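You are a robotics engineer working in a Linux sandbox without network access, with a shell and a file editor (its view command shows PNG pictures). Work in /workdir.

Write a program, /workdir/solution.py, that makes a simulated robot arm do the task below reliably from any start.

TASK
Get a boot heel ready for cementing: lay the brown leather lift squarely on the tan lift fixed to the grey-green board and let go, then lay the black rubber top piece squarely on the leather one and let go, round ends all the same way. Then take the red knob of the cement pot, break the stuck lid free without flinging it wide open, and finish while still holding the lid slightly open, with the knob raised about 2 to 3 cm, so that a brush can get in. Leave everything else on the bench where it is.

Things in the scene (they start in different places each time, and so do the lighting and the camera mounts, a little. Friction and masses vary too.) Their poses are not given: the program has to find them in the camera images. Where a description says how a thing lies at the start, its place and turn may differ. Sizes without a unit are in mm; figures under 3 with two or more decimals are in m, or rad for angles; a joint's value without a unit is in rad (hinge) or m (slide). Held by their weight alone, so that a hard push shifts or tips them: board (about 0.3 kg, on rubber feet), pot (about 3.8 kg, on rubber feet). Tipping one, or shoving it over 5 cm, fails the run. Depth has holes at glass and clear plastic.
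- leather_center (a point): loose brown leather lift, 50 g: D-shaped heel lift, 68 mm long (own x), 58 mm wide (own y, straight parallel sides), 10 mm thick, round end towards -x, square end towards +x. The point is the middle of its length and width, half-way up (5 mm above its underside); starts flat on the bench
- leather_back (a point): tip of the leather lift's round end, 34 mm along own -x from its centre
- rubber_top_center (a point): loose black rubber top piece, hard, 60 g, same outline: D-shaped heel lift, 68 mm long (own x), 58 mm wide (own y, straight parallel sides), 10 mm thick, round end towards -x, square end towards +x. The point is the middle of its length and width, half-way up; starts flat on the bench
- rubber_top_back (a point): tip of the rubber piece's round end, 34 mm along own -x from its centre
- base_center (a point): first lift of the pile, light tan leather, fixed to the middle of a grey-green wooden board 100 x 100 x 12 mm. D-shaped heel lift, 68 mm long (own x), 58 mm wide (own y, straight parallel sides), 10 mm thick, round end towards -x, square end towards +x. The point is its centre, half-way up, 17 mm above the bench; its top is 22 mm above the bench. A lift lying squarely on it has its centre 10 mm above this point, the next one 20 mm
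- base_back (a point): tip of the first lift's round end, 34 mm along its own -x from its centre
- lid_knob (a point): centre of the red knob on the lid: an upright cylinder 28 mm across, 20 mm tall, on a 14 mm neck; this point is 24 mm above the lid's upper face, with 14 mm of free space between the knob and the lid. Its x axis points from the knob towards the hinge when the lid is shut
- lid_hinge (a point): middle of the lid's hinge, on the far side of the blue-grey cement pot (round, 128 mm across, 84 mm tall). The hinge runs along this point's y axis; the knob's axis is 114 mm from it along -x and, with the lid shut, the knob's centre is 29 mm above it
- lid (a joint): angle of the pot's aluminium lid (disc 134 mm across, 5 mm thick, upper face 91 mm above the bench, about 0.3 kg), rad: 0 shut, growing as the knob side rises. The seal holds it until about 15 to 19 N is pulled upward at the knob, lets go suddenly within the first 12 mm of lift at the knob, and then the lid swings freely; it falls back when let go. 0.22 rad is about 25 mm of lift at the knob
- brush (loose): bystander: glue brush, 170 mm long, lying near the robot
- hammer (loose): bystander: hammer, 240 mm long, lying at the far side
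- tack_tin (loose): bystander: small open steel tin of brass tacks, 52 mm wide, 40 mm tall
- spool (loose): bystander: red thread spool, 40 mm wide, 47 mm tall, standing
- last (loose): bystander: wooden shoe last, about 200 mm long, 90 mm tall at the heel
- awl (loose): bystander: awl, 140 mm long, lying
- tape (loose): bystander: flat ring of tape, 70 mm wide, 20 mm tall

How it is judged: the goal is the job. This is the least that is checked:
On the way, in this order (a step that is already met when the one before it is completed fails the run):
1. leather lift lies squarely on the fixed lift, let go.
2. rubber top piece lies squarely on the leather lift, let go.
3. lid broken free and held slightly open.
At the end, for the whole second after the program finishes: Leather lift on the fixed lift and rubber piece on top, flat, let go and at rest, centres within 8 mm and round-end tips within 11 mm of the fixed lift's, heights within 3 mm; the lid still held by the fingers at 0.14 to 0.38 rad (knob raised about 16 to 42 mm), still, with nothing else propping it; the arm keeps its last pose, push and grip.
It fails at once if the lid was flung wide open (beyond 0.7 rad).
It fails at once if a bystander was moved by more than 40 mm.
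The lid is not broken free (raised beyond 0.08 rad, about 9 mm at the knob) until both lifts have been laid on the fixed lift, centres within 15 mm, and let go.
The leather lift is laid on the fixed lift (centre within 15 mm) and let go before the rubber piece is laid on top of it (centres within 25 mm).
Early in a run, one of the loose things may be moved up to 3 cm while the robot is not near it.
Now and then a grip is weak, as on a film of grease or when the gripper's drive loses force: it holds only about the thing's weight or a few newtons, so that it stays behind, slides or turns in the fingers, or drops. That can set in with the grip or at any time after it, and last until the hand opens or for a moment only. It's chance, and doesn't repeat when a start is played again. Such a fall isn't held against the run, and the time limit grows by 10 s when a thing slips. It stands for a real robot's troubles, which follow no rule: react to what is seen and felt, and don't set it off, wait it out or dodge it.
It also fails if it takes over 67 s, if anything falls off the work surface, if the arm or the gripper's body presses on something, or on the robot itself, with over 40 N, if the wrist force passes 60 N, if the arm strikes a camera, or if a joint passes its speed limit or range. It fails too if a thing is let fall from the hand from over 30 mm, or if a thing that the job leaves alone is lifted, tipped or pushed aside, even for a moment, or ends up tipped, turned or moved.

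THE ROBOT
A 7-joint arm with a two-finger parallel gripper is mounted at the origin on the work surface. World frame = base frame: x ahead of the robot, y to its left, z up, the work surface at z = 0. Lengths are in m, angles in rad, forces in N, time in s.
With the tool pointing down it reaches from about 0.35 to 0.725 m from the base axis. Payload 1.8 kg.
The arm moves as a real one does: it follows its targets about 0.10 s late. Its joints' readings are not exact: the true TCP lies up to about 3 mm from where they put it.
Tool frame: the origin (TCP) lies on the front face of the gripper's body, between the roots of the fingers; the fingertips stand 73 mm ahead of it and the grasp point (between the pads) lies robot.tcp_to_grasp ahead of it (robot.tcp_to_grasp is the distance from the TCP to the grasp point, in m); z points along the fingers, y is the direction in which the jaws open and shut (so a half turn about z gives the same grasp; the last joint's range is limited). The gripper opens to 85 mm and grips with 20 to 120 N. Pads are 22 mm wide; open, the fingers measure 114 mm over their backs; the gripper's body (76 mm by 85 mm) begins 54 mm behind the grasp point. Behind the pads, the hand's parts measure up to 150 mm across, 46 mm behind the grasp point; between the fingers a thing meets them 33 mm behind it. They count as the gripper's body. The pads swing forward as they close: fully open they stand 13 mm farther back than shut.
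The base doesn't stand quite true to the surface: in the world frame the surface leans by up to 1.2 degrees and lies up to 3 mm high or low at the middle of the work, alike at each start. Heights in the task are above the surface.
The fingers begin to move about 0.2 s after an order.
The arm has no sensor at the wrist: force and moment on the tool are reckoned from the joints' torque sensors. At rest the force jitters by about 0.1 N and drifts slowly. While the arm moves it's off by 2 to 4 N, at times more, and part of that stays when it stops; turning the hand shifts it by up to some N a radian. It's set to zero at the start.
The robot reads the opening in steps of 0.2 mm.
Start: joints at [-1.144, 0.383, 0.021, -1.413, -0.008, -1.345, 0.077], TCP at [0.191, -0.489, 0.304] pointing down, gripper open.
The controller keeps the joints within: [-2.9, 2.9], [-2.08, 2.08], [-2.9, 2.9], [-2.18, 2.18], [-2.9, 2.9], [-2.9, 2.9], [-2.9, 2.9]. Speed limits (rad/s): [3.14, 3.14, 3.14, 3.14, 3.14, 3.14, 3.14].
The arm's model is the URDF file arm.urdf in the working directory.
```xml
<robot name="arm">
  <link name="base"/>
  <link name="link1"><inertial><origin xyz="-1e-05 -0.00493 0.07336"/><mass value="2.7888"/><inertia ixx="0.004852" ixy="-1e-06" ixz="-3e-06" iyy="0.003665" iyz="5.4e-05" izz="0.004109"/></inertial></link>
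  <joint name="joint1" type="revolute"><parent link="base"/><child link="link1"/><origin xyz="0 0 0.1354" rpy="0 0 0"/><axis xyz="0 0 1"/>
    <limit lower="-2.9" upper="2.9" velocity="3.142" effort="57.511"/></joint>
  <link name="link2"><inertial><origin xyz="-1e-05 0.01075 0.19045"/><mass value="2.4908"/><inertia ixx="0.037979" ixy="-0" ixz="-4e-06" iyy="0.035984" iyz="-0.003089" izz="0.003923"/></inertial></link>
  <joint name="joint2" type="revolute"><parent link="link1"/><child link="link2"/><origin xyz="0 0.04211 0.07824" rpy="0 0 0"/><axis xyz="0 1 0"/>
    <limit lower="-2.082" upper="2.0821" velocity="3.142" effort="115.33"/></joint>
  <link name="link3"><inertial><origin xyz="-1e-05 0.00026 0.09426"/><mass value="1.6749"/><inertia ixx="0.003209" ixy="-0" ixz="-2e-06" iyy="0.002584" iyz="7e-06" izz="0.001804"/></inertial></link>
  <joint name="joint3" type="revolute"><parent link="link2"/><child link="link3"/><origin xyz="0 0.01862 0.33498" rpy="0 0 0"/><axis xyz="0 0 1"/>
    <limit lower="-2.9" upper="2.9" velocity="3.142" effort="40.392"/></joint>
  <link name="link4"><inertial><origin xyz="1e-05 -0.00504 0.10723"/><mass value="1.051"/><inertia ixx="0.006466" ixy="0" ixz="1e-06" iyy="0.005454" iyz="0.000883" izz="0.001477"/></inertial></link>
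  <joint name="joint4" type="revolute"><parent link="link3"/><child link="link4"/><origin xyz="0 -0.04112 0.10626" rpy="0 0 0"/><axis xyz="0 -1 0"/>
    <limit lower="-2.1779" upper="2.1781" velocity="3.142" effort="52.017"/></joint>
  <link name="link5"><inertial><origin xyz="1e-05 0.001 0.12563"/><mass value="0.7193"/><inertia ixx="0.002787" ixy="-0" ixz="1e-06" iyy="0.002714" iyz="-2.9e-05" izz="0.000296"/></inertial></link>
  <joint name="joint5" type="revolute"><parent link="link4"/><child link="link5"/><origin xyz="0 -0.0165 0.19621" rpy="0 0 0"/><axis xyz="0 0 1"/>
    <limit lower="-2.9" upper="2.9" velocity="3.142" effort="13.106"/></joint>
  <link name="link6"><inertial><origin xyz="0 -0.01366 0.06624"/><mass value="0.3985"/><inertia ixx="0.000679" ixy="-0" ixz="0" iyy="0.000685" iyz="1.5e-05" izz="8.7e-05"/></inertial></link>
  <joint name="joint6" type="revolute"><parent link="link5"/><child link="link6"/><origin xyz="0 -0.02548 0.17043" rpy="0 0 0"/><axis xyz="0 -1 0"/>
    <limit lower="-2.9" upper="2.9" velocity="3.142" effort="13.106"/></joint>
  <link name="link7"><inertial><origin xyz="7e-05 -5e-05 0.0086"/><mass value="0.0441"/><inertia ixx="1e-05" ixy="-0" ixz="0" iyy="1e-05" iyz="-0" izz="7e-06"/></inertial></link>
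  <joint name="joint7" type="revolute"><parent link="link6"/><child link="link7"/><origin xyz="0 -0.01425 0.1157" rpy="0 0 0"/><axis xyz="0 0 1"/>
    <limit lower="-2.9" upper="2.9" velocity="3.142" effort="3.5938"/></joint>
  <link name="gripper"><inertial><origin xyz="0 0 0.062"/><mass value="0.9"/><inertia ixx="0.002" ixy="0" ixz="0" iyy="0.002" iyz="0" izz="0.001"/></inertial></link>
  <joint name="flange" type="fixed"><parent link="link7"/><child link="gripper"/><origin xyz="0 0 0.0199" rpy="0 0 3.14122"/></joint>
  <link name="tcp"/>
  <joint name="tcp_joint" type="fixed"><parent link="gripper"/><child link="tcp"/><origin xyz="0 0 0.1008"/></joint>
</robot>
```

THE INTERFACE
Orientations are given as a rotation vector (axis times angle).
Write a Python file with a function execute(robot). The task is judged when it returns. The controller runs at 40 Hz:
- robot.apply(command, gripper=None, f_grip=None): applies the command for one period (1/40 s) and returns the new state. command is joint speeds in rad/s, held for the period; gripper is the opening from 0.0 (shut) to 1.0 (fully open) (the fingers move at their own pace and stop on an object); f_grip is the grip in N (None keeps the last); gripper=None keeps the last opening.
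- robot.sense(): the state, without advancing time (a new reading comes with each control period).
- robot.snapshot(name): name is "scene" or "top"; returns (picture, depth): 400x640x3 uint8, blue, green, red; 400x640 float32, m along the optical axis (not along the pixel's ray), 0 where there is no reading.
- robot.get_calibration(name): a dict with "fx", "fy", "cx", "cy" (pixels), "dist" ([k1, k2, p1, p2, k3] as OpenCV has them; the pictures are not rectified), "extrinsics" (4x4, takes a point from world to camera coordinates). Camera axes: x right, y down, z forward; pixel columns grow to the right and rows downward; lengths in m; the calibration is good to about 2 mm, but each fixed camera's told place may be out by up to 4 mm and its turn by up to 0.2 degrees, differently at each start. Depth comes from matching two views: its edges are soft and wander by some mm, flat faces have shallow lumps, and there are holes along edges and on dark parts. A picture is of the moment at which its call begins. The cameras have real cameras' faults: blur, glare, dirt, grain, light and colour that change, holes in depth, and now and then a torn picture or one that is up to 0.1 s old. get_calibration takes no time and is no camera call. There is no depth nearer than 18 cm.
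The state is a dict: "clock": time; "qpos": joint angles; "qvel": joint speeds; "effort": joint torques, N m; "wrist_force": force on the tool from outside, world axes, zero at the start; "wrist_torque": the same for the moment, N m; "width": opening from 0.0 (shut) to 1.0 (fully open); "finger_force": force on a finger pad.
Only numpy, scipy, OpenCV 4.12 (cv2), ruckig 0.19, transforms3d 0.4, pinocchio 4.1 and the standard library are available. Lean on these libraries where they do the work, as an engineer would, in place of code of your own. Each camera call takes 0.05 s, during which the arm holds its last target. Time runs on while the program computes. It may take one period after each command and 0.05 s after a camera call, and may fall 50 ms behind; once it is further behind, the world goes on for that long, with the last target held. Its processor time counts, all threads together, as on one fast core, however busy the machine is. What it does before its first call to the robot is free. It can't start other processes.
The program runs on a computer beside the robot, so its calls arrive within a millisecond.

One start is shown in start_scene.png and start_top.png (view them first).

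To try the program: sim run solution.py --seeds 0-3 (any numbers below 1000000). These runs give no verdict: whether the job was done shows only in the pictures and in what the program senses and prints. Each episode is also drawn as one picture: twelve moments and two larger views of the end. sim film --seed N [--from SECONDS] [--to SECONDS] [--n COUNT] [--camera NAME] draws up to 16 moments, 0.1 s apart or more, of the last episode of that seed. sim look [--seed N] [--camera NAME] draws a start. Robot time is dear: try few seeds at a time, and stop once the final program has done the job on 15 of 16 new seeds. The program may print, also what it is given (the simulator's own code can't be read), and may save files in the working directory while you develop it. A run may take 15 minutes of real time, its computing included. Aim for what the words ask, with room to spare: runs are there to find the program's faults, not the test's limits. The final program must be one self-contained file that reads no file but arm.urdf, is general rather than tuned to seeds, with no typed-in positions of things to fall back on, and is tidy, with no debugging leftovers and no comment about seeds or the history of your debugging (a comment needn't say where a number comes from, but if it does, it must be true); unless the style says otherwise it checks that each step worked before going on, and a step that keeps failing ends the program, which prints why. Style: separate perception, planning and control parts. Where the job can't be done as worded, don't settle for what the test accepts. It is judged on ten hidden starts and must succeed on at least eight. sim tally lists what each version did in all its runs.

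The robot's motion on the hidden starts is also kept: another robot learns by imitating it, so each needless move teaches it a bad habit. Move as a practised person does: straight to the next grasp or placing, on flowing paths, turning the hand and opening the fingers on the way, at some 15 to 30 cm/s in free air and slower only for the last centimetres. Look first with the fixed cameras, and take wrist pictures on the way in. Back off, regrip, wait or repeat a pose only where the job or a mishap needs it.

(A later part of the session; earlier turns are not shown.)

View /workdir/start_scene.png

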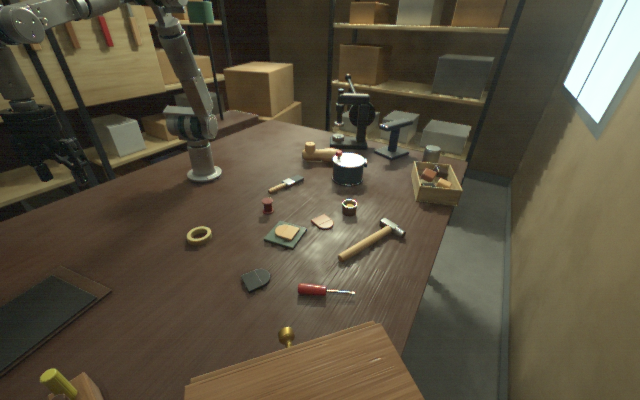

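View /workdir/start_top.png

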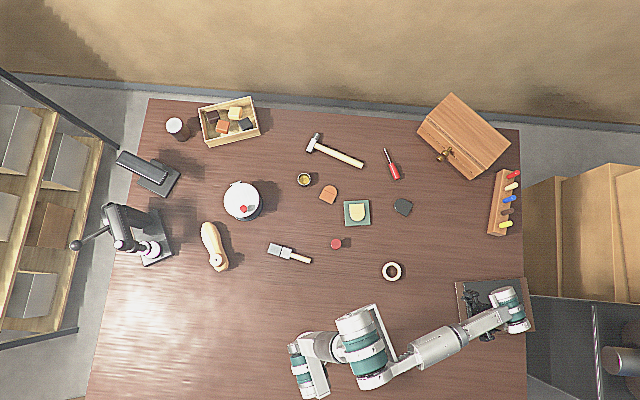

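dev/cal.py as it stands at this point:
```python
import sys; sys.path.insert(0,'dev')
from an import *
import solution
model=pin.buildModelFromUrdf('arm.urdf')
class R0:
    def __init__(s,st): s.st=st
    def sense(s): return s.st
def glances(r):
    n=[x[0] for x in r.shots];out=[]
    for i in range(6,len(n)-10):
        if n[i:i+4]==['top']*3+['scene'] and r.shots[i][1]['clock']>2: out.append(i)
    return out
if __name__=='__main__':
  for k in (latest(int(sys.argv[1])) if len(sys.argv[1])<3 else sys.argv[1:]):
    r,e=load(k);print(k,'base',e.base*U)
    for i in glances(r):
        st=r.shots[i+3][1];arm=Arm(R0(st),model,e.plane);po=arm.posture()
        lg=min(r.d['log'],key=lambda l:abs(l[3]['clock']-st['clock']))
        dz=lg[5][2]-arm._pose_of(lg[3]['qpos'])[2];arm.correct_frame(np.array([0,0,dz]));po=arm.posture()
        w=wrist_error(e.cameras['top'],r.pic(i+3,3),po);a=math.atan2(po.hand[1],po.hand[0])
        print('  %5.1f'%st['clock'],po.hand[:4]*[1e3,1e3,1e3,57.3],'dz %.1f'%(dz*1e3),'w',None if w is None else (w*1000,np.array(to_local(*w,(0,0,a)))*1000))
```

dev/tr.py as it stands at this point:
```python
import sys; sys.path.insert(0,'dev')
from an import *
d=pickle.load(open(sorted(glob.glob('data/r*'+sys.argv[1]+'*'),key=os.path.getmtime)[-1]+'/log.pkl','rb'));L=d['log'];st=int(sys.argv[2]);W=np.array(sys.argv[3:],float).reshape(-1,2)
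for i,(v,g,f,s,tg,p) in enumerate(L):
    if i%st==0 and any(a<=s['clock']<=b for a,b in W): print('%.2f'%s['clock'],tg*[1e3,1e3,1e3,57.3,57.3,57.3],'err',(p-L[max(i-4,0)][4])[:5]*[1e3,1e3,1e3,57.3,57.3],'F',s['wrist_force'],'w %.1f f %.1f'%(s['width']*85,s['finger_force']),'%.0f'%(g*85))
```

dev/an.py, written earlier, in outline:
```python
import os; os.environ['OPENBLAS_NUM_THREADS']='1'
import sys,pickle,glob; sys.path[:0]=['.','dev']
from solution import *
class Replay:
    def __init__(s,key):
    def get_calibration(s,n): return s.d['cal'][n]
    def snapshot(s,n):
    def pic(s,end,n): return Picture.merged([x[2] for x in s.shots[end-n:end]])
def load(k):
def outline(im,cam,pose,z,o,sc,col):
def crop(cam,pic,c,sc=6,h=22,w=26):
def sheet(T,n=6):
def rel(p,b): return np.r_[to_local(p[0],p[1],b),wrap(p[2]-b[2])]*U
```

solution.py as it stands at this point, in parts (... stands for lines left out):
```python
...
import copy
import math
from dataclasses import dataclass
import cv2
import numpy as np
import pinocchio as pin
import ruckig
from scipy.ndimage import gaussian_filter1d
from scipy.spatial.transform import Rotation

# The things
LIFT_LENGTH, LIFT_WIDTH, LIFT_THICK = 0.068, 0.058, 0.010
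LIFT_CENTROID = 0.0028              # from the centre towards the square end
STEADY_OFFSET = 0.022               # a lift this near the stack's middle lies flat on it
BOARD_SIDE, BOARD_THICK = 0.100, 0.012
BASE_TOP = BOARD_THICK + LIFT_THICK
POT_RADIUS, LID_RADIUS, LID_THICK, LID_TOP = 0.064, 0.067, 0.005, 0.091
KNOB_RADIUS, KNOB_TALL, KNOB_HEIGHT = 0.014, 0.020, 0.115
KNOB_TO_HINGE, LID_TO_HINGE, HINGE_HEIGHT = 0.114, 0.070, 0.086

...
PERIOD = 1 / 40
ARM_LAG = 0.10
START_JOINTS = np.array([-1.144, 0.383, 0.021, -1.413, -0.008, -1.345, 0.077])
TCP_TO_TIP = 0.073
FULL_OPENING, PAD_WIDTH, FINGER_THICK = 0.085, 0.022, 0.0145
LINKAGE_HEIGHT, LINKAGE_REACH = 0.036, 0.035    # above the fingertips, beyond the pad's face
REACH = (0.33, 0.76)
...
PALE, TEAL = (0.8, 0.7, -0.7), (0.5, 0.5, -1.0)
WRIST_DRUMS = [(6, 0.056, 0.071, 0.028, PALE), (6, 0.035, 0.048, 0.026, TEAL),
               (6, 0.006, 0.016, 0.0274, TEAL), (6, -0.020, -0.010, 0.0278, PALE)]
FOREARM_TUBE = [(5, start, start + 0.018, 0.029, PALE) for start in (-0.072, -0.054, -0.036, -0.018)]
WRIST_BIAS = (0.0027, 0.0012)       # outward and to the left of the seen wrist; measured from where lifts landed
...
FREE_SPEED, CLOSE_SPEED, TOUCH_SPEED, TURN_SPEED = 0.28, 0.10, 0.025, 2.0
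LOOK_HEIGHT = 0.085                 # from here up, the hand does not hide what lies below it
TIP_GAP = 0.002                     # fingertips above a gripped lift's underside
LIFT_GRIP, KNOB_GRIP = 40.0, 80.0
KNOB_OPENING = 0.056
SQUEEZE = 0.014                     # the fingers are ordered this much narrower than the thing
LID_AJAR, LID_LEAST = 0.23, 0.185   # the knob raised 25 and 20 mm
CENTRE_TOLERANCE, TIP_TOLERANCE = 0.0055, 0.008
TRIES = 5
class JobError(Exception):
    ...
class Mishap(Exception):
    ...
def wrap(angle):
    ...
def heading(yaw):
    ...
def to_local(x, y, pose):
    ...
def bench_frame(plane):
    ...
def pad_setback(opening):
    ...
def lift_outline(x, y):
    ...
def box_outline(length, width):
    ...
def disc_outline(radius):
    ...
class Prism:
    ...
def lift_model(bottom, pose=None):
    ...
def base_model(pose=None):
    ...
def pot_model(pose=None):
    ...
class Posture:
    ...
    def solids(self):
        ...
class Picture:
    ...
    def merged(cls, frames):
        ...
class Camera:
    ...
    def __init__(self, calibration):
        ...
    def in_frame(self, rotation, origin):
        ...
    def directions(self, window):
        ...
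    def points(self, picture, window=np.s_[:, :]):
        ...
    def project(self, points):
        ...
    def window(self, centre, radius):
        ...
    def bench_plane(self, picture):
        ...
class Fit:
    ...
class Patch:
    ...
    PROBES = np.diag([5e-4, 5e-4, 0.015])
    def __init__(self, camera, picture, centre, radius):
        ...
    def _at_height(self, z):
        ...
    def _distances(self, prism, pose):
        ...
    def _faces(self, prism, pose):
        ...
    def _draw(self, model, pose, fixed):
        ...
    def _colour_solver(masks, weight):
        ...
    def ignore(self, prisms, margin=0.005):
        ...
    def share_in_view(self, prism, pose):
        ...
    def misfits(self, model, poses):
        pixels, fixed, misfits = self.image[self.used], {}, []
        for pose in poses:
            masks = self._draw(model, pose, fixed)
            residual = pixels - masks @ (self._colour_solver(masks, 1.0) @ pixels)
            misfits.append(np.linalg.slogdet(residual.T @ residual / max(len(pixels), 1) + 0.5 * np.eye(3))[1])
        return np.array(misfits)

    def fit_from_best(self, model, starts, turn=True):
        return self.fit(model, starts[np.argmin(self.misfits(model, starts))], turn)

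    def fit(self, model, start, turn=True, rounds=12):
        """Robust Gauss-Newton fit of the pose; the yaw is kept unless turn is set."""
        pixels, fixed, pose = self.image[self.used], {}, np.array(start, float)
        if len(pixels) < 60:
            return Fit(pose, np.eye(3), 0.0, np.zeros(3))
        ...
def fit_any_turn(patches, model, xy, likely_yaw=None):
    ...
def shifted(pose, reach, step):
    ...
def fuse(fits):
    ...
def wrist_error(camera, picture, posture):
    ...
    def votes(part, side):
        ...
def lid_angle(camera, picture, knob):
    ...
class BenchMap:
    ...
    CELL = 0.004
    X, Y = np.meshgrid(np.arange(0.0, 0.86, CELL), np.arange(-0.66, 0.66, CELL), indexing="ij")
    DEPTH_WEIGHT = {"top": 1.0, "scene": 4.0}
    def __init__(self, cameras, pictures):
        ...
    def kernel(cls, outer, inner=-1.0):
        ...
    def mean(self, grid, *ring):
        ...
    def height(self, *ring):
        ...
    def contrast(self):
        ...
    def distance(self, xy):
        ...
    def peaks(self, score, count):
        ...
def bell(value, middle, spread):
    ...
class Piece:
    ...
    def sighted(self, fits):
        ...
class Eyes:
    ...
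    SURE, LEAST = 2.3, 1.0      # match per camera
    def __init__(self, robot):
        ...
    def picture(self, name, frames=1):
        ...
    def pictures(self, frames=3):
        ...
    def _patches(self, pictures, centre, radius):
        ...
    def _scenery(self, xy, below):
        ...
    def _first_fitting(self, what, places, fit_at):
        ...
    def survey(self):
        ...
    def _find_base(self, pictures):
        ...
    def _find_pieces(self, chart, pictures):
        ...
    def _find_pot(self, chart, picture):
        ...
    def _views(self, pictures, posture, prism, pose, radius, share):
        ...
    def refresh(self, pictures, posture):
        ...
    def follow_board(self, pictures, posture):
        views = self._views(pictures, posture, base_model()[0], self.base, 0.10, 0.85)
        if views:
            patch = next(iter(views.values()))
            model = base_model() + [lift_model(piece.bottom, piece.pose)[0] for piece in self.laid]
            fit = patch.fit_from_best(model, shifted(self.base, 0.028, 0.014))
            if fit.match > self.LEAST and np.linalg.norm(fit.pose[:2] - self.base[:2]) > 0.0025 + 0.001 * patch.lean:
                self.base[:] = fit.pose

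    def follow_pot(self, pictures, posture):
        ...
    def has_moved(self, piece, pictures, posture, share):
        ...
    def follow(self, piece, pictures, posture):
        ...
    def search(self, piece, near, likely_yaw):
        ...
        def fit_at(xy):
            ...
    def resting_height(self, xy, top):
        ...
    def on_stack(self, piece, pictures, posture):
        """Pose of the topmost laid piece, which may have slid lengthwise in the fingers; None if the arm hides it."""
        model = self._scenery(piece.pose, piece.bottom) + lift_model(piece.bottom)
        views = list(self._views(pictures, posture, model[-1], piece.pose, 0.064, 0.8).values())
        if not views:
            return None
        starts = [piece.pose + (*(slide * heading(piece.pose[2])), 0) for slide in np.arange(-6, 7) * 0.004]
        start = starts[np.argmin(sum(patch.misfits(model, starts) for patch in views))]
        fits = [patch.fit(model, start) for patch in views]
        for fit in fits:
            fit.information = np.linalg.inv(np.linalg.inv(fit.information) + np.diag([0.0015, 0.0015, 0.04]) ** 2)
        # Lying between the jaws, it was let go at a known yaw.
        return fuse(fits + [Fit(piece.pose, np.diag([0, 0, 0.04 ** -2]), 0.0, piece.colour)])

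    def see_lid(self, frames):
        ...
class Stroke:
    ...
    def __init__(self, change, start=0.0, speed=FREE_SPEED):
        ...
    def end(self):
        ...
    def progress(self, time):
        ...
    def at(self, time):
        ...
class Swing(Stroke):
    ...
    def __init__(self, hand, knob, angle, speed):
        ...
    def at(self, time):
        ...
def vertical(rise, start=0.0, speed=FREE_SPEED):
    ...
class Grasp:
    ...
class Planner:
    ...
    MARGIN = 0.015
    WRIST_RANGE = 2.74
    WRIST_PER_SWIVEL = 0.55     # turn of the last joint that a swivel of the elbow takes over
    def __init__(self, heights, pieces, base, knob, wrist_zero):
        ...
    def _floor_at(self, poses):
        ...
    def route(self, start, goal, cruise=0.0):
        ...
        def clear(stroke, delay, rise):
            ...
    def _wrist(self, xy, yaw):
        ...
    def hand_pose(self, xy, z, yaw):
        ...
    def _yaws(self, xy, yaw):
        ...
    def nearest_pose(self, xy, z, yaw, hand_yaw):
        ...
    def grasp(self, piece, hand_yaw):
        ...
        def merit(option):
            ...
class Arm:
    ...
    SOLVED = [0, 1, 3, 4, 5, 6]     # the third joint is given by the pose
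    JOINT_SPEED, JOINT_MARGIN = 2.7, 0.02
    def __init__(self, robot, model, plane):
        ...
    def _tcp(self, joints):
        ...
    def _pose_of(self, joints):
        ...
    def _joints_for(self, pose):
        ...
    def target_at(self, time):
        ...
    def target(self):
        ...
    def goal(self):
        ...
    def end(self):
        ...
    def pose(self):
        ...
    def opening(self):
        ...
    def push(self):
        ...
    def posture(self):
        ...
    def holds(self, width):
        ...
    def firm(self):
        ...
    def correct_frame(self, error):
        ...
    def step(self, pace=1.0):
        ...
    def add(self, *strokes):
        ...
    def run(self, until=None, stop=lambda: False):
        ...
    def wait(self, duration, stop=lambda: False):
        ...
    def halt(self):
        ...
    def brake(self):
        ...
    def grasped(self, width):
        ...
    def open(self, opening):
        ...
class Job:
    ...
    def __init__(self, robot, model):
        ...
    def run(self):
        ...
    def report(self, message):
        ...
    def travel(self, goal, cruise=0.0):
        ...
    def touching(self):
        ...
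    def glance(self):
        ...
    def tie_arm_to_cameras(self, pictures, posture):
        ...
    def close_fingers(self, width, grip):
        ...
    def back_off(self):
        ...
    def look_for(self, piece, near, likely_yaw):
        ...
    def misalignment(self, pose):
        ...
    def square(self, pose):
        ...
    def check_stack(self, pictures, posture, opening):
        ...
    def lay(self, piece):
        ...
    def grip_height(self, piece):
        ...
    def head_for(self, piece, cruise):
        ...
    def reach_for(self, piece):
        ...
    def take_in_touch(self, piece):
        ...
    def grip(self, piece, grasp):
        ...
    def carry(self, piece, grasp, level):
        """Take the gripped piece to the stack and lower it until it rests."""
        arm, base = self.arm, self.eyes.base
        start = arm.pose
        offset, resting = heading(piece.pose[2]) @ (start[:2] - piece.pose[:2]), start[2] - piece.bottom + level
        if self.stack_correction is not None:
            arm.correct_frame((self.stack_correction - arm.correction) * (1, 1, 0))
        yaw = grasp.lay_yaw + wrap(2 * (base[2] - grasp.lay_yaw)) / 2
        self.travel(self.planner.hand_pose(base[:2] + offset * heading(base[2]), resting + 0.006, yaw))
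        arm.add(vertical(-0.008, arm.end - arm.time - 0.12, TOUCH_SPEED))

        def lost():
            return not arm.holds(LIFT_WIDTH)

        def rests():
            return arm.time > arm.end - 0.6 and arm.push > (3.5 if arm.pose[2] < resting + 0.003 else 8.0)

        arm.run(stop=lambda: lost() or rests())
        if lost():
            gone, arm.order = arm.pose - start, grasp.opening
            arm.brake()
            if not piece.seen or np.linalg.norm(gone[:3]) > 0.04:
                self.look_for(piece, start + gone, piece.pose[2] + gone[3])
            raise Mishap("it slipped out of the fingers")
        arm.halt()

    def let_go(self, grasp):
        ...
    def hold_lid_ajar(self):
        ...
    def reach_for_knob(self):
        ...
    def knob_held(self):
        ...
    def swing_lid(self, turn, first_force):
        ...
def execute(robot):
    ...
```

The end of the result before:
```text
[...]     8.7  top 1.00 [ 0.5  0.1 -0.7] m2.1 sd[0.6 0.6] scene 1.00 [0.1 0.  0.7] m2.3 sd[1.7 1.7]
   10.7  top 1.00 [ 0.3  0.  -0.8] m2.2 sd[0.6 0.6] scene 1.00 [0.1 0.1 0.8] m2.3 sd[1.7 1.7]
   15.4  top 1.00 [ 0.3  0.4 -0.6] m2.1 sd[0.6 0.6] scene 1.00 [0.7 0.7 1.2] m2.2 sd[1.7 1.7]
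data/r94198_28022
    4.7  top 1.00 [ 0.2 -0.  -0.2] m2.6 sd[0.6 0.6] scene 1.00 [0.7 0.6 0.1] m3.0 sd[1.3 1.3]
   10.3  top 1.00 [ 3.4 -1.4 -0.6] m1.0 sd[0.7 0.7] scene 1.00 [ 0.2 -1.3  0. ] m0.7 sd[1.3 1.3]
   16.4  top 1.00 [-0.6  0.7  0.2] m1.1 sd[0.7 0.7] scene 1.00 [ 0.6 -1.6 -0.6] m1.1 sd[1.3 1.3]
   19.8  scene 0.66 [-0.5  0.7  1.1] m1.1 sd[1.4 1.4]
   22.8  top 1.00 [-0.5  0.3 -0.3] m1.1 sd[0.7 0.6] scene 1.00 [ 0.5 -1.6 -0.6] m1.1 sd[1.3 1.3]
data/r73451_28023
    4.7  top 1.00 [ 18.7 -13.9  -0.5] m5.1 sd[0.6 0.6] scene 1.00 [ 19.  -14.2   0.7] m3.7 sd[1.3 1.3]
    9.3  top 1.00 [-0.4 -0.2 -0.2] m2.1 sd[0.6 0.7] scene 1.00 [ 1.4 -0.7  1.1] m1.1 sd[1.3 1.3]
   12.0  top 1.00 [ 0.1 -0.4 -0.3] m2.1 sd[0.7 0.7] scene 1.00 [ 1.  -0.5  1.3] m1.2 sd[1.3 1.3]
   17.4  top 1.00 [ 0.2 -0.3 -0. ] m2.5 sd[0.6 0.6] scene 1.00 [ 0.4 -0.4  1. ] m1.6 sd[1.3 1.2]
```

```bash
cd /workdir && rm -f data/r*/rows.pk; python3 dev/cal2.py; python3 dev/cal.py 4 | cut -c1-110
```

```bash
cd /workdir && python3 dev/tr.py 89840 2 8.3 11.3; echo; python3 dev/tr.py 73451 3 9.2 12.3; sim film --seed 5 --from 9.3 --to 12.3 --n 12
```

```text
[] [] rms [1.2 1.1]
[0] [0.5] rms [1.  1.1]
[0, 1] [ 0.5 -0.2] rms [0.9 1.1]
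[0, 1, 2] [ 0.3 -0.2  0.7] rms [0.8 1.1]
[0, 1, 2, 3] [ 0.2 -0.2  0.7  0.1] rms [0.8 1.1]
r26815 lea [0.8 0.1] [0.  0.6] -> [0.9 0.4]
r26815 rub [ 1.5 -0.4] [2.  0.3] -> [ 0.5 -0.1]
r89840 lea [ 0.  -0.5] [0.4 0.4] -> [-0.1 -0.6]
r89840 rub [ 0.8 -0.4] [1.4 0.4] -> [ 0.2 -0.5]
r94198 lea [2.5 0.8] [ 1.6 -0.6] -> [1.5 1.1]
r94198 rub [ 1.2 -0.5] [ 1.8 -0.5] -> [ 0.2 -0.2]
r94198 rub [-0.2  1.4] [ 0. -0.] -> [-0.2  1.7]
r73451 lea [-0.8 -1.1] [1.4 1.2] -> [-1.4 -0.7]
r73451 rub [ 2.1 -2.8] [ 1.1 -0.6] -> [ 1.4 -2.5]
r17330 lea [0.1 1.6] [ 0.1 -0.6] -> [-0.   1.7]
r17330 rub [0.7 0.3] [ 2.  -0.1] -> [-0.4  0.3]
r20401 lea [-0.4 -0.6] [1.3 1.1] -> [-0.9 -0.3]
r20401 rub [2.4 0.2] [ 1.3 -0.8] -> [1.5 0.5]
r97535 lea [-1.   1.4] [-0.   0.1] -> [-0.9  1.8]
r97535 rub [0.9 1.4] [0.7 1.3] -> [0.7 1.8]
r30907 lea [-0.3 -0.9] [ 1.6 -0.8] -> [-1.3 -0.7]
r30907 lea [0.7 0.3] [ 0. -0.] -> [0.7 0.5]
r30907 rub [-0.2 -0.5] [1.6 0.8] -> [-0.9 -0.3]
data/r17330_18174 base [489.  -27.1 343.2]
    4.7 [ 563.1 -160.4   -4.5    8.2] dz 4.1 w (array([2.4, 0.9]), array([2.1, 1.5]))
    6.8 [494.  -29.6  18.4 -16.7] dz 4.9 w (array([2.8, 0.5]), array([2.7, 0.7]))
    9.0 [ 359.8 -217.9   -1.8  -25.3] dz 4.5 w (array([2.9, 0.9]), array([2.1, 2.3]))
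   12.4 [491.9 -28.6  31.9 163. ] dz 5.4 w (array([ 3. , -0.5]), array([ 3. , -0.3]))
   14.4 [ 440.9  196.2   98.3 -161.8] dz 4.5 w (array([ 3.7, -0.3]), array([ 3.3, -1.8]))
data/r20401_18175 base [668.9 -42.9   3.5]
    3.7 [ 514.6 -295.1   -4.6 -135.1] dz -0.9 w (array([ 1.2, -1.3]), array([ 1.7, -0.5]))
    6.4 [676.6 -42.1  19.1   3.5] dz 0.3 w (array([1.8, 0. ]), array([1.8, 0.1]))
    8.7 [474.4  85.2  -1.2 118. ] dz -0.4 w (array([1.2, 1.9]), array([1.5, 1.7]))
   11.2 [675.9 -42.1  31.    3.6] dz 0.4 w (array([1.5, 0. ]), array([1.5, 0.1]))
   14.0 [460.2 366.4  98.5  14.4] dz -0.5 w (array([0.6, 2.6]), array([2.1, 1.7]))
data/r97535_18178 base [697.   -8.4  18.2]
    4.3 [ 574.1 -130.2   -4.3   -0.7] dz 3.0 w (array([0.9, 1.8]), array([0.5, 2. ]))
    6.4 [702.1  -8.9  18.4  18.1] dz 4.1 w (array([-0.5,  0.9]), array([-0.5,  0.9]))
    8.6 [526.3  79.8  -1.3 -68.5] dz 3.3 w (array([2. , 1.1]), array([2.1, 0.8]))
   10.9 [705.   -4.8  31.6  18.4] dz 4.2 w (array([-0.5,  1.4]), array([-0.6,  1.4]))
   13.4 [496.2 302.4  98.7 -15.6] dz 3.2 w (array([1.2, 0.4]), array([ 1.2, -0.2]))
data/r30907_18173 base [ 590.3 -220.3  340.6]
    5.0 [562.1 -87.4  -4.2 114.9] dz 4.7 w (array([ 4.4, -0.7]), array([ 4.4, -0.1]))
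    7.6 [ 590.7 -219.7   19.2  -19.4] dz 5.5 w (array([ 3.9, -1.6]), array([ 4.2, -0.1]))
    9.9 [ 427.7    8.    -1.5 -124.6] dz 4.9 w (array([4.4, 0.8]), array([4.4, 0.7]))
   12.8 [ 595.6 -222.2   20.1  -18.9] dz 4.8 w (array([ 4.7, -1.3]), array([4.9, 0.4]))
   14.4 [ 603.2 -207.1   21.1  -19.8] dz 5.6 w (array([ 3.9, -2. ]), array([ 4.4, -0.6]))
   16.7 [ 427.7    7.9   -1.4 -124.6] dz 5.0 w (array([4.4, 0.7]), array([4.4, 0.7]))
   19.4 [ 601.5 -207.1   32.3  -19.6] dz 5.9 w (array([ 3.9, -2. ]), array([ 4.4, -0.6]))
   22.0 [416.9 154.2  98.5   5.9] dz 4.9 w (array([4.1, 1.6]), array([4.4, 0. ]))
```

```text
8.33 [ 446.2 -134.1   -0.8   43.5    0.     0. ] err [0.6 2.5 5.6 0.8 0. ] F [ 5.3  3.3 -0.5] w 80.0 f 0.0 80
8.38 [ 446.2 -134.1   -2.1   43.5    0.     0. ] err [ 0.2  2.   4.5  0.6 -0. ] F [ 5.8  1.6 -0.7] w 80.0 f 0.0 80
8.43 [ 446.2 -134.1   -2.3   43.5    0.     0. ] err [-0.2  0.6  3.2  0.5  0. ] F [ 5.5  2.3 -0.5] w 80.0 f 0.0 80
8.48 [ 446.2 -134.1   -2.3   43.5    0.     0. ] err [-0.5 -0.8  2.2  0.5  0.2] F [5.6 2.  0.2] w 80.0 f 0.0 44
8.53 [ 446.2 -134.1   -2.3   43.5    0.     0. ] err [-0.1  0.6  1.2  0.3 -0. ] F [ 6.   1.8 -0.9] w 80.0 f 0.0 44
8.89 [ 445.7 -135.7   -2.3   43.5    0.     0. ] err [-0.7 -1.7  0.3  0.1  0. ] F [ 7.   1.4 11.2] w 56.1 f 42.3 44
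8.94 [ 446.2 -134.1   -2.3   43.5    0.     0. ] err [ 0.4 -0.4  0.6  0.2  0.1] F [ 6.2  0.5 11.3] w 56.1 f 42.6 44
8.99 [ 446.2 -134.1   -1.8   43.5    0.     0. ] err [1.  1.2 0.6 0.2 0. ] F [ 6.6  1.8 11.2] w 56.1 f 42.6 44
9.04 [ 446.2 -134.1   -0.    43.5    0.     0. ] err [ 0.4 -0.4  0.6  0.2 -0. ] F [5.  0.5 4.4] w 56.1 f 43.4 44
9.09 [ 446.2 -134.1    4.    43.5    0.     0. ] err [ 0.3 -0.6 -0.4  0.3  0. ] F [ 6.2 -0.1 -0.6] w 56.1 f 44.3 44
9.14 [ 446.2 -134.1   10.5   43.5    0.     0. ] err [-0.3 -0.3 -2.1  0.1  0.1] F [ 6.8  1.3 -0. ] w 57.5 f 8.6 44
9.19 [ 446.2 -134.    19.    43.5    0.     0. ] err [-2.7  0.8 -4.3 -0.1  0.2] F [ 4.6  1.7 -2.8] w 57.5 f 5.6 44
9.24 [ 446.3 -133.3   28.5   43.9    0.     0. ] err [-4.5  0.6 -5.8 -0.   0.4] F [ 5.7 -0.1 -1.5] w 55.3 f 0.0 44
9.29 [ 446.5 -131.4   38.1   45.1    0.     0. ] err [-4.5 -0.  -6.6 -0.   0.4] F [ 5.2  0.5 -1.3] w 47.6 f 0.0 44
9.34 [ 446.9 -128.5   45.5   46.8    0.     0. ] err [-3.9 -0.4 -7.2 -0.1  0.3] F [ 5.  -0.2 -0.3] w 44.1 f 0.0 80
9.39 [ 447.2 -125.7   50.    48.4    0.     0. ] err [-3.6 -1.7 -7.6 -0.3  0.3] F [5.9 2.3 0.8] w 43.9 f 0.0 80
9.44 [ 447.4 -123.9   52.3   49.5    0.     0. ] err [-3.  -2.4 -6.9 -0.7  0.3] F [6.8 0.4 2.4] w 43.9 f 0.0 80
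9.49 [ 447.5 -123.5   52.7   49.7    0.     0. ] err [-2.6 -2.2 -5.8 -1.   0.2] F [4.7 1.4 0.1] w 43.9 f 0.0 80
9.54 [ 447.4 -123.9   53.2   49.5    0.     0. ] err [-2.5 -1.7 -4.6 -0.8  0.2] F [ 4.8  0.8 -0.5] w 49.8 f 0.0 80
9.59 [ 447.3 -125.1   55.    48.8    0.     0. ] err [-2.1  0.3 -3.3 -0.4  0.1] F [ 5.1  0.1 -0.1] w 57.1 f 0.0 80
9.64 [ 447.  -127.2   58.8   47.5    0.     0. ] err [-1.6  2.6 -2.7 -0.2 -0. ] F [ 8.8  2.1 -1. ] w 64.3 f 0.0 80
9.69 [ 446.7 -129.8   64.1   46.     0.     0. ] err [-2.   2.2 -2.6  0.3  0.2] F [ 5.   1.4 -1.7] w 71.4 f 0.0 80
9.79 [ 446.5 -132.1   69.7   44.7    0.     0. ] err [-1.5 -0.2  1.2 -0.4  0.2] F [ 6.7 -0.2 -0.2] w 80.0 f 0.0 80
9.84 [ 446.3 -133.5   73.7   43.8    0.     0. ] err [-0.7  0.3 -1.2  0.   0. ] F [ 6.   3.6 -0.7] w 80.0 f 0.0 80
9.89 [ 446.2 -134.    74.5   43.5    0.     0. ] err [-1.5 -0.2 -2.8  0.4  0.2] F [ 4.7  0.2 -0.1] w 80.0 f 0.0 80
9.94 [ 446.2 -134.1   70.5   43.5    0.     0. ] err [-1.9 -0.7 -2.7  0.5  0.3] F [5.4 2.  0.9] w 80.0 f 0.0 80
9.99 [ 446.2 -134.1   62.3   43.5    0.     0. ] err [-1.3 -0.2 -1.7  0.3  0.1] F [ 6.3  1.3 -1.3] w 80.0 f 0.0 80
10.04 [ 446.2 -134.1   51.5   43.5    0.     0. ] err [-0.3 -0.3  1.4  0.  -0. ] F [4.2 3.  1.1] w 80.0 f 0.0 80
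10.09 [ 446.2 -134.1   39.7   43.5    0.     0. ] err [ 3.  -2.   5.5  0.1 -0.2] F [ 8.  -0.3  0.8] w 80.0 f 0.0 80
10.14 [ 446.2 -134.1   28.1   43.5    0.     0. ] err [ 4.8 -1.4  7.4 -0.  -0.4] F [5.3 2.1 3. ] w 80.0 f 0.0 80
10.19 [ 446.2 -134.1   17.5   43.5    0.     0. ] err [ 3.9 -0.8  8.3 -0.1 -0.4] F [5.  3.4 0.9] w 80.0 f 0.0 80
10.24 [ 446.2 -134.1    8.7   43.5    0.     0. ] err [ 2.8 -0.7  8.6 -0.1 -0.2] F [ 4.9  0.6 -1.5] w 80.0 f 0.0 80
10.29 [ 446.2 -134.1    2.7   43.5    0.     0. ] err [ 2.4 -0.6  8.3 -0.1 -0.2] F [5.2 0.8 1.8] w 80.0 f 0.0 80
10.34 [ 446.2 -134.1   -0.7   43.5    0.     0. ] err [ 2.3 -0.4  7.7 -0.1 -0.2] F [4.8 0.4 0.4] w 80.0 f 0.0 80
10.39 [ 446.2 -134.1   -2.    43.5    0.     0. ] err [ 2.  -0.4  6.6 -0.1 -0.2] F [ 5.3 -0.5 -0.5] w 80.0 f 0.0 80
10.44 [ 446.2 -134.1   -2.3   43.5    0.     0. ] err [ 1.9 -0.6  5.3 -0.1 -0.1] F [4.5 1.  0.7] w 80.0 f 0.0 80
10.49 [ 446.2 -134.1   -2.3   43.5    0.     0. ] err [ 1.7 -0.5  3.8 -0.1 -0.1] F [5.2 1.2 2.3] w 80.0 f 0.0 44
10.54 [ 446.2 -134.1   -2.3   43.5    0.     0. ] err [ 1.4 -0.4  2.6 -0.1 -0.1] F [4.8 2.2 0.9] w 80.0 f 0.0 44
10.88 [ 445.7 -135.7   -2.3   43.5    0.     0. ] err [-0.3 -1.9  0.6 -0.  -0. ] F [6.  2.7 3.9] w 56.1 f 42.2 44
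10.93 [ 446.2 -134.1   -2.3   43.5    0.     0. ] err [1.2 0.4 0.6 0.1 0. ] F [5.  3.  2.3] w 56.1 f 42.2 44
10.97 [ 446.2 -134.1   -1.8   43.5    0.     0. ] err [1.8 2.  0.6 0.2 0. ] F [5.9 3.7 4.2] w 56.1 f 42.3 44
11.03 [ 446.2 -134.1   -0.    43.5    0.     0. ] err [ 1.2  0.4  0.5  0.1 -0.1] F [6.1 3.5 6.3] w 56.1 f 42.5 44
11.07 [ 446.2 -134.1    4.    43.5    0.     0. ] err [ 1.2  0.4  0.1  0.1 -0.2] F [6.4 3.2 6.3] w 56.1 f 42.5 44
11.12 [ 446.2 -134.1   10.5   43.5    0.     0. ] err [ 1.2  0.4 -1.6  0.1 -0.1] F [ 5.3  1.7 -1.4] w 56.1 f 42.6 44
11.18 [ 446.2 -134.    19.    43.5    0.     0. ] err [-1.8  1.5 -4.3 -0.2  0.1] F [ 6.4  2.5 -2.5] w 56.1 f 42.6 44
11.22 [ 446.3 -133.3   28.5   43.9    0.     0. ] err [-5.5  1.4 -6.2 -0.2  0.4] F [ 4.   1.9 -1.3] w 56.1 f 42.6 44
11.28 [ 446.5 -131.3   38.1   45.1    0.     0. ] err [-5.2 -0.3 -7.  -0.2  0.5] F [ 4.4  0.5 -1.8] w 56.1 f 42.6 44

9.44 [ 639.3 -131.9   -2.3  -88.6    0.     0. ] err [ 0.7 -0.7  0.3 -0.1  0. ] F [ 2.9 -0.4  6.9] w 56.1 f 42.7 44
9.52 [ 638.6 -131.3   -2.1  -88.6    0.     0. ] err [ 0.5 -0.3  0.7  0.2 -0.1] F [ 2.2 -0.8  4. ] w 56.1 f 42.4 44
9.59 [ 638.6 -131.3   -0.   -88.6    0.     0. ] err [ 0.5 -0.3  0.7  0.2 -0.1] F [ 1.8 -0.3  5. ] w 56.1 f 43.4 44
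9.67 [ 638.6 -131.4    6.9  -88.7    0.    -0. ] err [ 0.5 -0.6 -0.8  0.7 -0.1] F [ 3.5 -0.9  0.1] w 57.1 f 15.7 44
9.74 [ 637.6 -132.7   18.4  -89.5    0.    -0.1] err [-2.4  0.7 -5.9  0.4  0.1] F [ 3.  -0.4 -2.5] w 57.6 f 1.4 44
9.82 [ 634.2 -137.1   31.7  -92.2    0.    -0.2] err [-4.4  2.1 -9.4  0.3  0.2] F [ 1.4  0.7 -2.2] w 56.9 f 0.0 44
9.89 [ 628.  -145.1   43.4  -97.2    0.    -0.5] err [-2.1  3.6 -8.8  0.7  0.1] F [ 0.9  0.6 -0.5] w 46.3 f 0.0 80
9.97 [ 622.7 -152.    49.2 -101.5    0.    -0.8] err [ 0.9  8.5 -7.7  1.8  0.1] F [ 2.   1.2 -1. ] w 43.9 f 0.0 80
10.04 [ 620.3 -155.    50.9 -103.3    0.    -0.9] err [ 4.3  8.6 -4.1  2.2 -0. ] F [ 3.3 -0.3  0.4] w 43.9 f 0.0 80
10.12 [ 620.6 -154.7   51.4 -103.2    0.    -0.9] err [ 3.5  3.6 -1.7  1.5 -0.1] F [ 4.   0.8 -1.6] w 49.8 f 0.0 80
10.19 [ 622.2 -152.6   54.8 -101.8    0.    -0.8] err [-1.1 -3.9 -0.6  0.6 -0.9] F [ 2.9 -2.4  1.3] w 60.8 f 0.0 80
10.27 [ 626.  -147.7   62.4  -98.8    0.    -0.6] err [-1.   1.1 -2.5 -0.4  0.1] F [ 2.4 -0.7 -2.1] w 71.4 f 0.0 80
10.34 [ 630.8 -141.4   71.8  -94.9    0.    -0.4] err [-4.7  1.2 -5.2 -0.8  0.1] F [ 0.1 -1.2 -0.3] w 79.6 f 0.0 80
10.42 [ 635.3 -135.7   78.7  -91.4    0.    -0.2] err [-5.7 -2.6 -6.  -1.4 -0. ] F [ 1.2 -0.5 -0.7] w 80.0 f 0.0 80
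10.54 [ 637.5 -132.8   78.8  -89.6    0.    -0.1] err [-1.1  1.5 -2.7 -0.1  0.1] F [ 2.9 -2.3 -0.7] w 80.0 f 0.0 80
10.62 [ 638.1 -132.    76.7  -89.1    0.    -0. ] err [-1.9  3.3 -2.6 -0.6  0.2] F [1.4 0.  1.1] w 80.0 f 0.0 80
10.90 [ 638.1 -131.9   76.2  -89.1    0.    -0. ] err [-1.2 -2.9  0.1  0.  -0.3] F [ 1.7 -2.   1.4] w 80.0 f 0.0 80
10.97 [ 637.9 -131.8   74.1  -89.2    0.    -0. ] err [-0.9 -0.6  0.5 -0.2  0.1] F [ 2.6  0.2 -0.4] w 80.0 f 0.0 80
11.05 [ 637.1 -131.5   67.5  -89.8    0.    -0. ] err [-0.4 -0.2  0.9  0.1 -0. ] F [ 2.9 -0.7  1. ] w 80.0 f 0.0 80
11.12 [ 635.8 -131.1   57.2  -90.7    0.    -0. ] err [ 1.5 -0.6  3.2  0.1 -0.1] F [ 1.8 -0.8 -0.7] w 80.0 f 0.0 80
11.20 [ 634.5 -130.6   46.3  -91.6    0.    -0. ] err [ 2.9 -1.3  4.1  0.1 -0.1] F [ 3.4 -0.4  1.9] w 80.0 f 0.0 80
11.28 [ 633.5 -130.2   36.   -92.4    0.    -0. ] err [ 1.1 -2.3  3.9  0.2 -0.1] F [2.2 0.  0. ] w 80.0 f 0.0 80
11.35 [ 633.  -130.1   26.3  -92.7    0.    -0. ] err [-0.  -0.9  3.5  0.1  0.1] F [ 2.9  0.3 -1.7] w 80.0 f 0.0 80
11.43 [ 632.9 -130.    16.6  -92.8    0.    -0. ] err [ 0.  -0.9  3.2  0.1  0.1] F [2.  0.4 1.1] w 80.0 f 0.0 80
11.50 [ 632.9 -130.     7.2  -92.8    0.    -0. ] err [-0.2 -1.6  2.9  0.  -0. ] F [ 0.5 -1.9 -0.3] w 80.0 f 0.0 80
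11.57 [ 632.9 -130.     0.4  -92.8    0.    -0. ] err [-0.3 -0.8  2.7 -0.1  0. ] F [1.3 0.3 0.2] w 80.0 f 0.0 80
11.65 [ 632.9 -130.    -2.1  -92.8    0.    -0. ] err [-0.6 -0.3  2.  -0.1  0. ] F [ 1.8 -0.5  0.5] w 80.0 f 0.0 80
11.72 [ 632.9 -130.    -2.3  -92.8    0.    -0. ] err [-0.8 -0.1  0.8 -0.   0. ] F [ 0.7 -0.3  0.5] w 80.0 f 0.0 80
11.80 [ 632.9 -130.    -2.3  -92.8    0.    -0. ] err [-0.5 -0.1 -0.   0.  -0. ] F [-0.7 -1.3  0.1] w 80.0 f 0.0 44
12.16 [ 633.  -131.1   -2.3  -92.8    0.    -0. ] err [ 0.9 -1.3  0.5  0.4 -0.1] F [ 2.3 -1.4  5. ] w 56.3 f 41.4 44
12.23 [ 632.9 -130.    -1.8  -92.8    0.    -0. ] err [ 0.6  0.9  0.5  0.4 -0.2] F [ 3.2 -0.4  6.9] w 56.3 f 42.4 44
picture: /workdir/pics/part_7_5.png
```

View /workdir/pics/part_7_5.png

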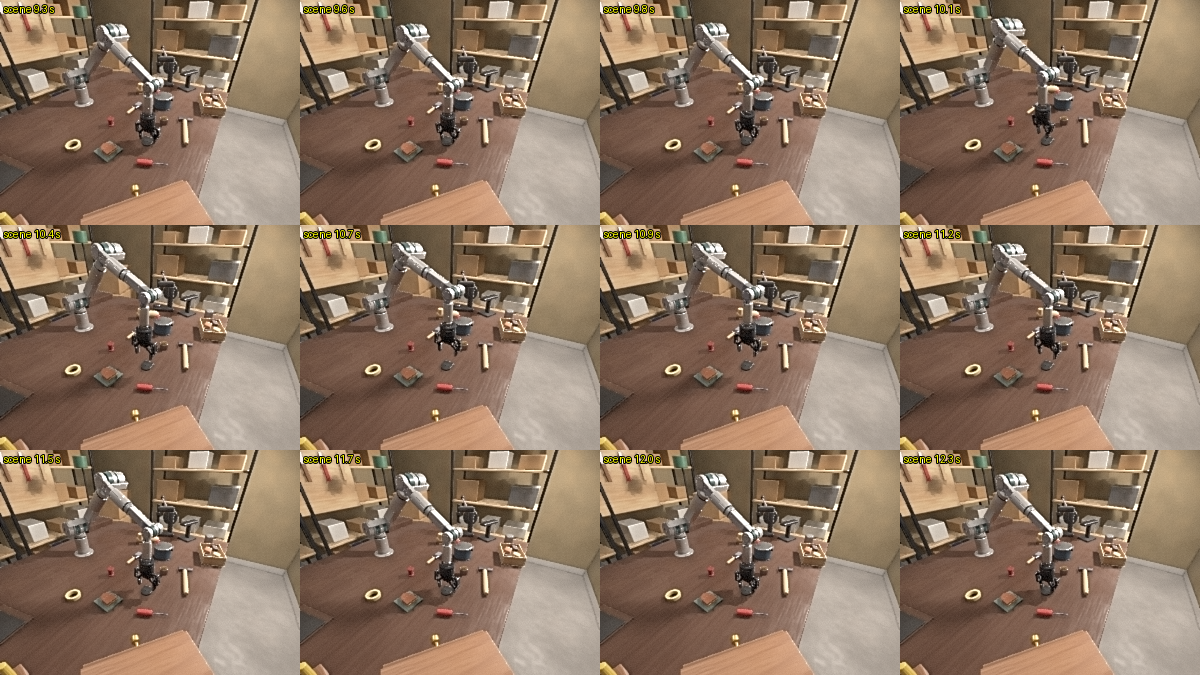

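```bash
cd /workdir && python3 - <<'E'
s=open('solution.py').read()
def rep(a,b):
    global s
    assert s.count(a)==1,a
    s=s.replace(a,b)
rep("STEADY_OFFSET = 0.022 ","STEADY_OFFSET = 0.027 ")
rep("""        views = self._views(pictures, posture, base_model()[0], self.base, 0.10, 0.85)
        if views:
            patch = next(iter(views.values()))
            model = base_model() + [lift_model(piece.bottom, piece.pose)[0] for piece in self.laid]
            fit = patch.fit_from_best(model, shifted(self.base, 0.028, 0.014))
            if fit.match > self.LEAST and np.linalg.norm(fit.pose[:2] - self.base[:2]) > 0.0025 + 0.001 * patch.lean:
                self.base[:] = fit.pose
""","""        \"\"\"Take on the board's new pose if the cameras that see it agree that it has shifted.\"\"\"
        model = base_model() + [lift_model(piece.bottom, piece.pose)[0] for piece in self.laid]
        starts, fits = shifted(self.base, 0.028, 0.014), []
        for patch in self._views(pictures, posture, model[0], self.base, 0.10, 0.85).values():
            fit = patch.fit_from_best(model, starts)
            if fit.match < 0.4 or np.linalg.norm(fit.pose[:2] - self.base[:2]) < 0.004:
                return
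            starts, fits = [self.base, fit.pose], fits + [fit]
        if fits:
            self.base[:] = fuse(fits)
""")
rep("""        starts = [piece.pose + (*(slide * heading(piece.pose[2])), 0) for slide in np.arange(-6, 7) * 0.004]
""","""        starts = [piece.pose + (*(slide * heading(piece.pose[2])), 0) for slide in np.arange(-6, 7) * 0.004]
        starts.append(self.base)
""")
rep("""        self.travel(self.planner.hand_pose(base[:2] + offset * heading(base[2]), resting + 0.006, yaw))
        arm.add(vertical(-0.008, arm.end - arm.time - 0.12, TOUCH_SPEED))
""","""        goal = self.planner.hand_pose(base[:2] + offset * heading(base[2]), resting + 0.006, yaw)
        _, across, _ = self.travel(goal, resting + 0.012)
        arm.add(vertical(-0.008, arm.end - arm.time - 0.12, TOUCH_SPEED))
        lowering = max(across.end, arm.end - 0.6)
""")
rep("return arm.time > arm.end - 0.6 and arm.push","return arm.time > lowering and arm.push")
rep("""    def fit_from_best(self, model, starts, turn=True):
        return self.fit(model, starts[np.argmin(self.misfits(model, starts))], turn)
""","""    def fit_from_best(self, model, starts):
        return self.fit(model, starts[np.argmin(self.misfits(model, starts))])
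""")
open('solution.py','w').write(s)
E
cat > dev/path.py <<'E'
import sys; sys.path.insert(0,'dev')
from an import *
W,H=1500,230;ims=[]
for k in (latest(int(sys.argv[1])) if len(sys.argv[1])<3 else [sorted(glob.glob('data/r'+a+'*'),key=os.path.getmtime)[-1] for a in sys.argv[1:]]):
    L=pickle.load(open(k+'/log.pkl','rb'))['log'];t=np.array([l[3]['clock'] for l in L]);p=np.array([l[5] for l in L]);w=np.array([l[3]['width'] for l in L])
    v=np.r_[0,np.linalg.norm(np.diff(p[:,:3],axis=0),axis=1)/np.diff(t)];v=np.convolve(v,np.ones(3)/3,'same');im=np.full((H,W,3),255,np.uint8)
    for y in(.15,.3): cv2.line(im,(0,int(H-5-y*500)),(W,int(H-5-y*500)),(200,200,200))
    for s in range(30): cv2.line(im,(s*60,H-5),(s*60,H),(0,0,0))
    for y,c in((v*500,(0,0,255)),(p[:,2]*700,(255,0,0)),(w*60,(0,150,0)),(100+p[:,3]*20,(150,150,0))): cv2.polylines(im,[np.c_[t*60,H-5-y].astype(np.int32)],False,c,1,cv2.LINE_AA)
    cv2.putText(im,k+' vmax %.2f'%v.max(),(900,15),0,.5,(0,0,0));ims.append(im)
cv2.imwrite('dev/a.png',np.vstack(ims))
E
python3 dev/path.py 26815 20401 17330 97535
```

View /workdir/dev/a.png

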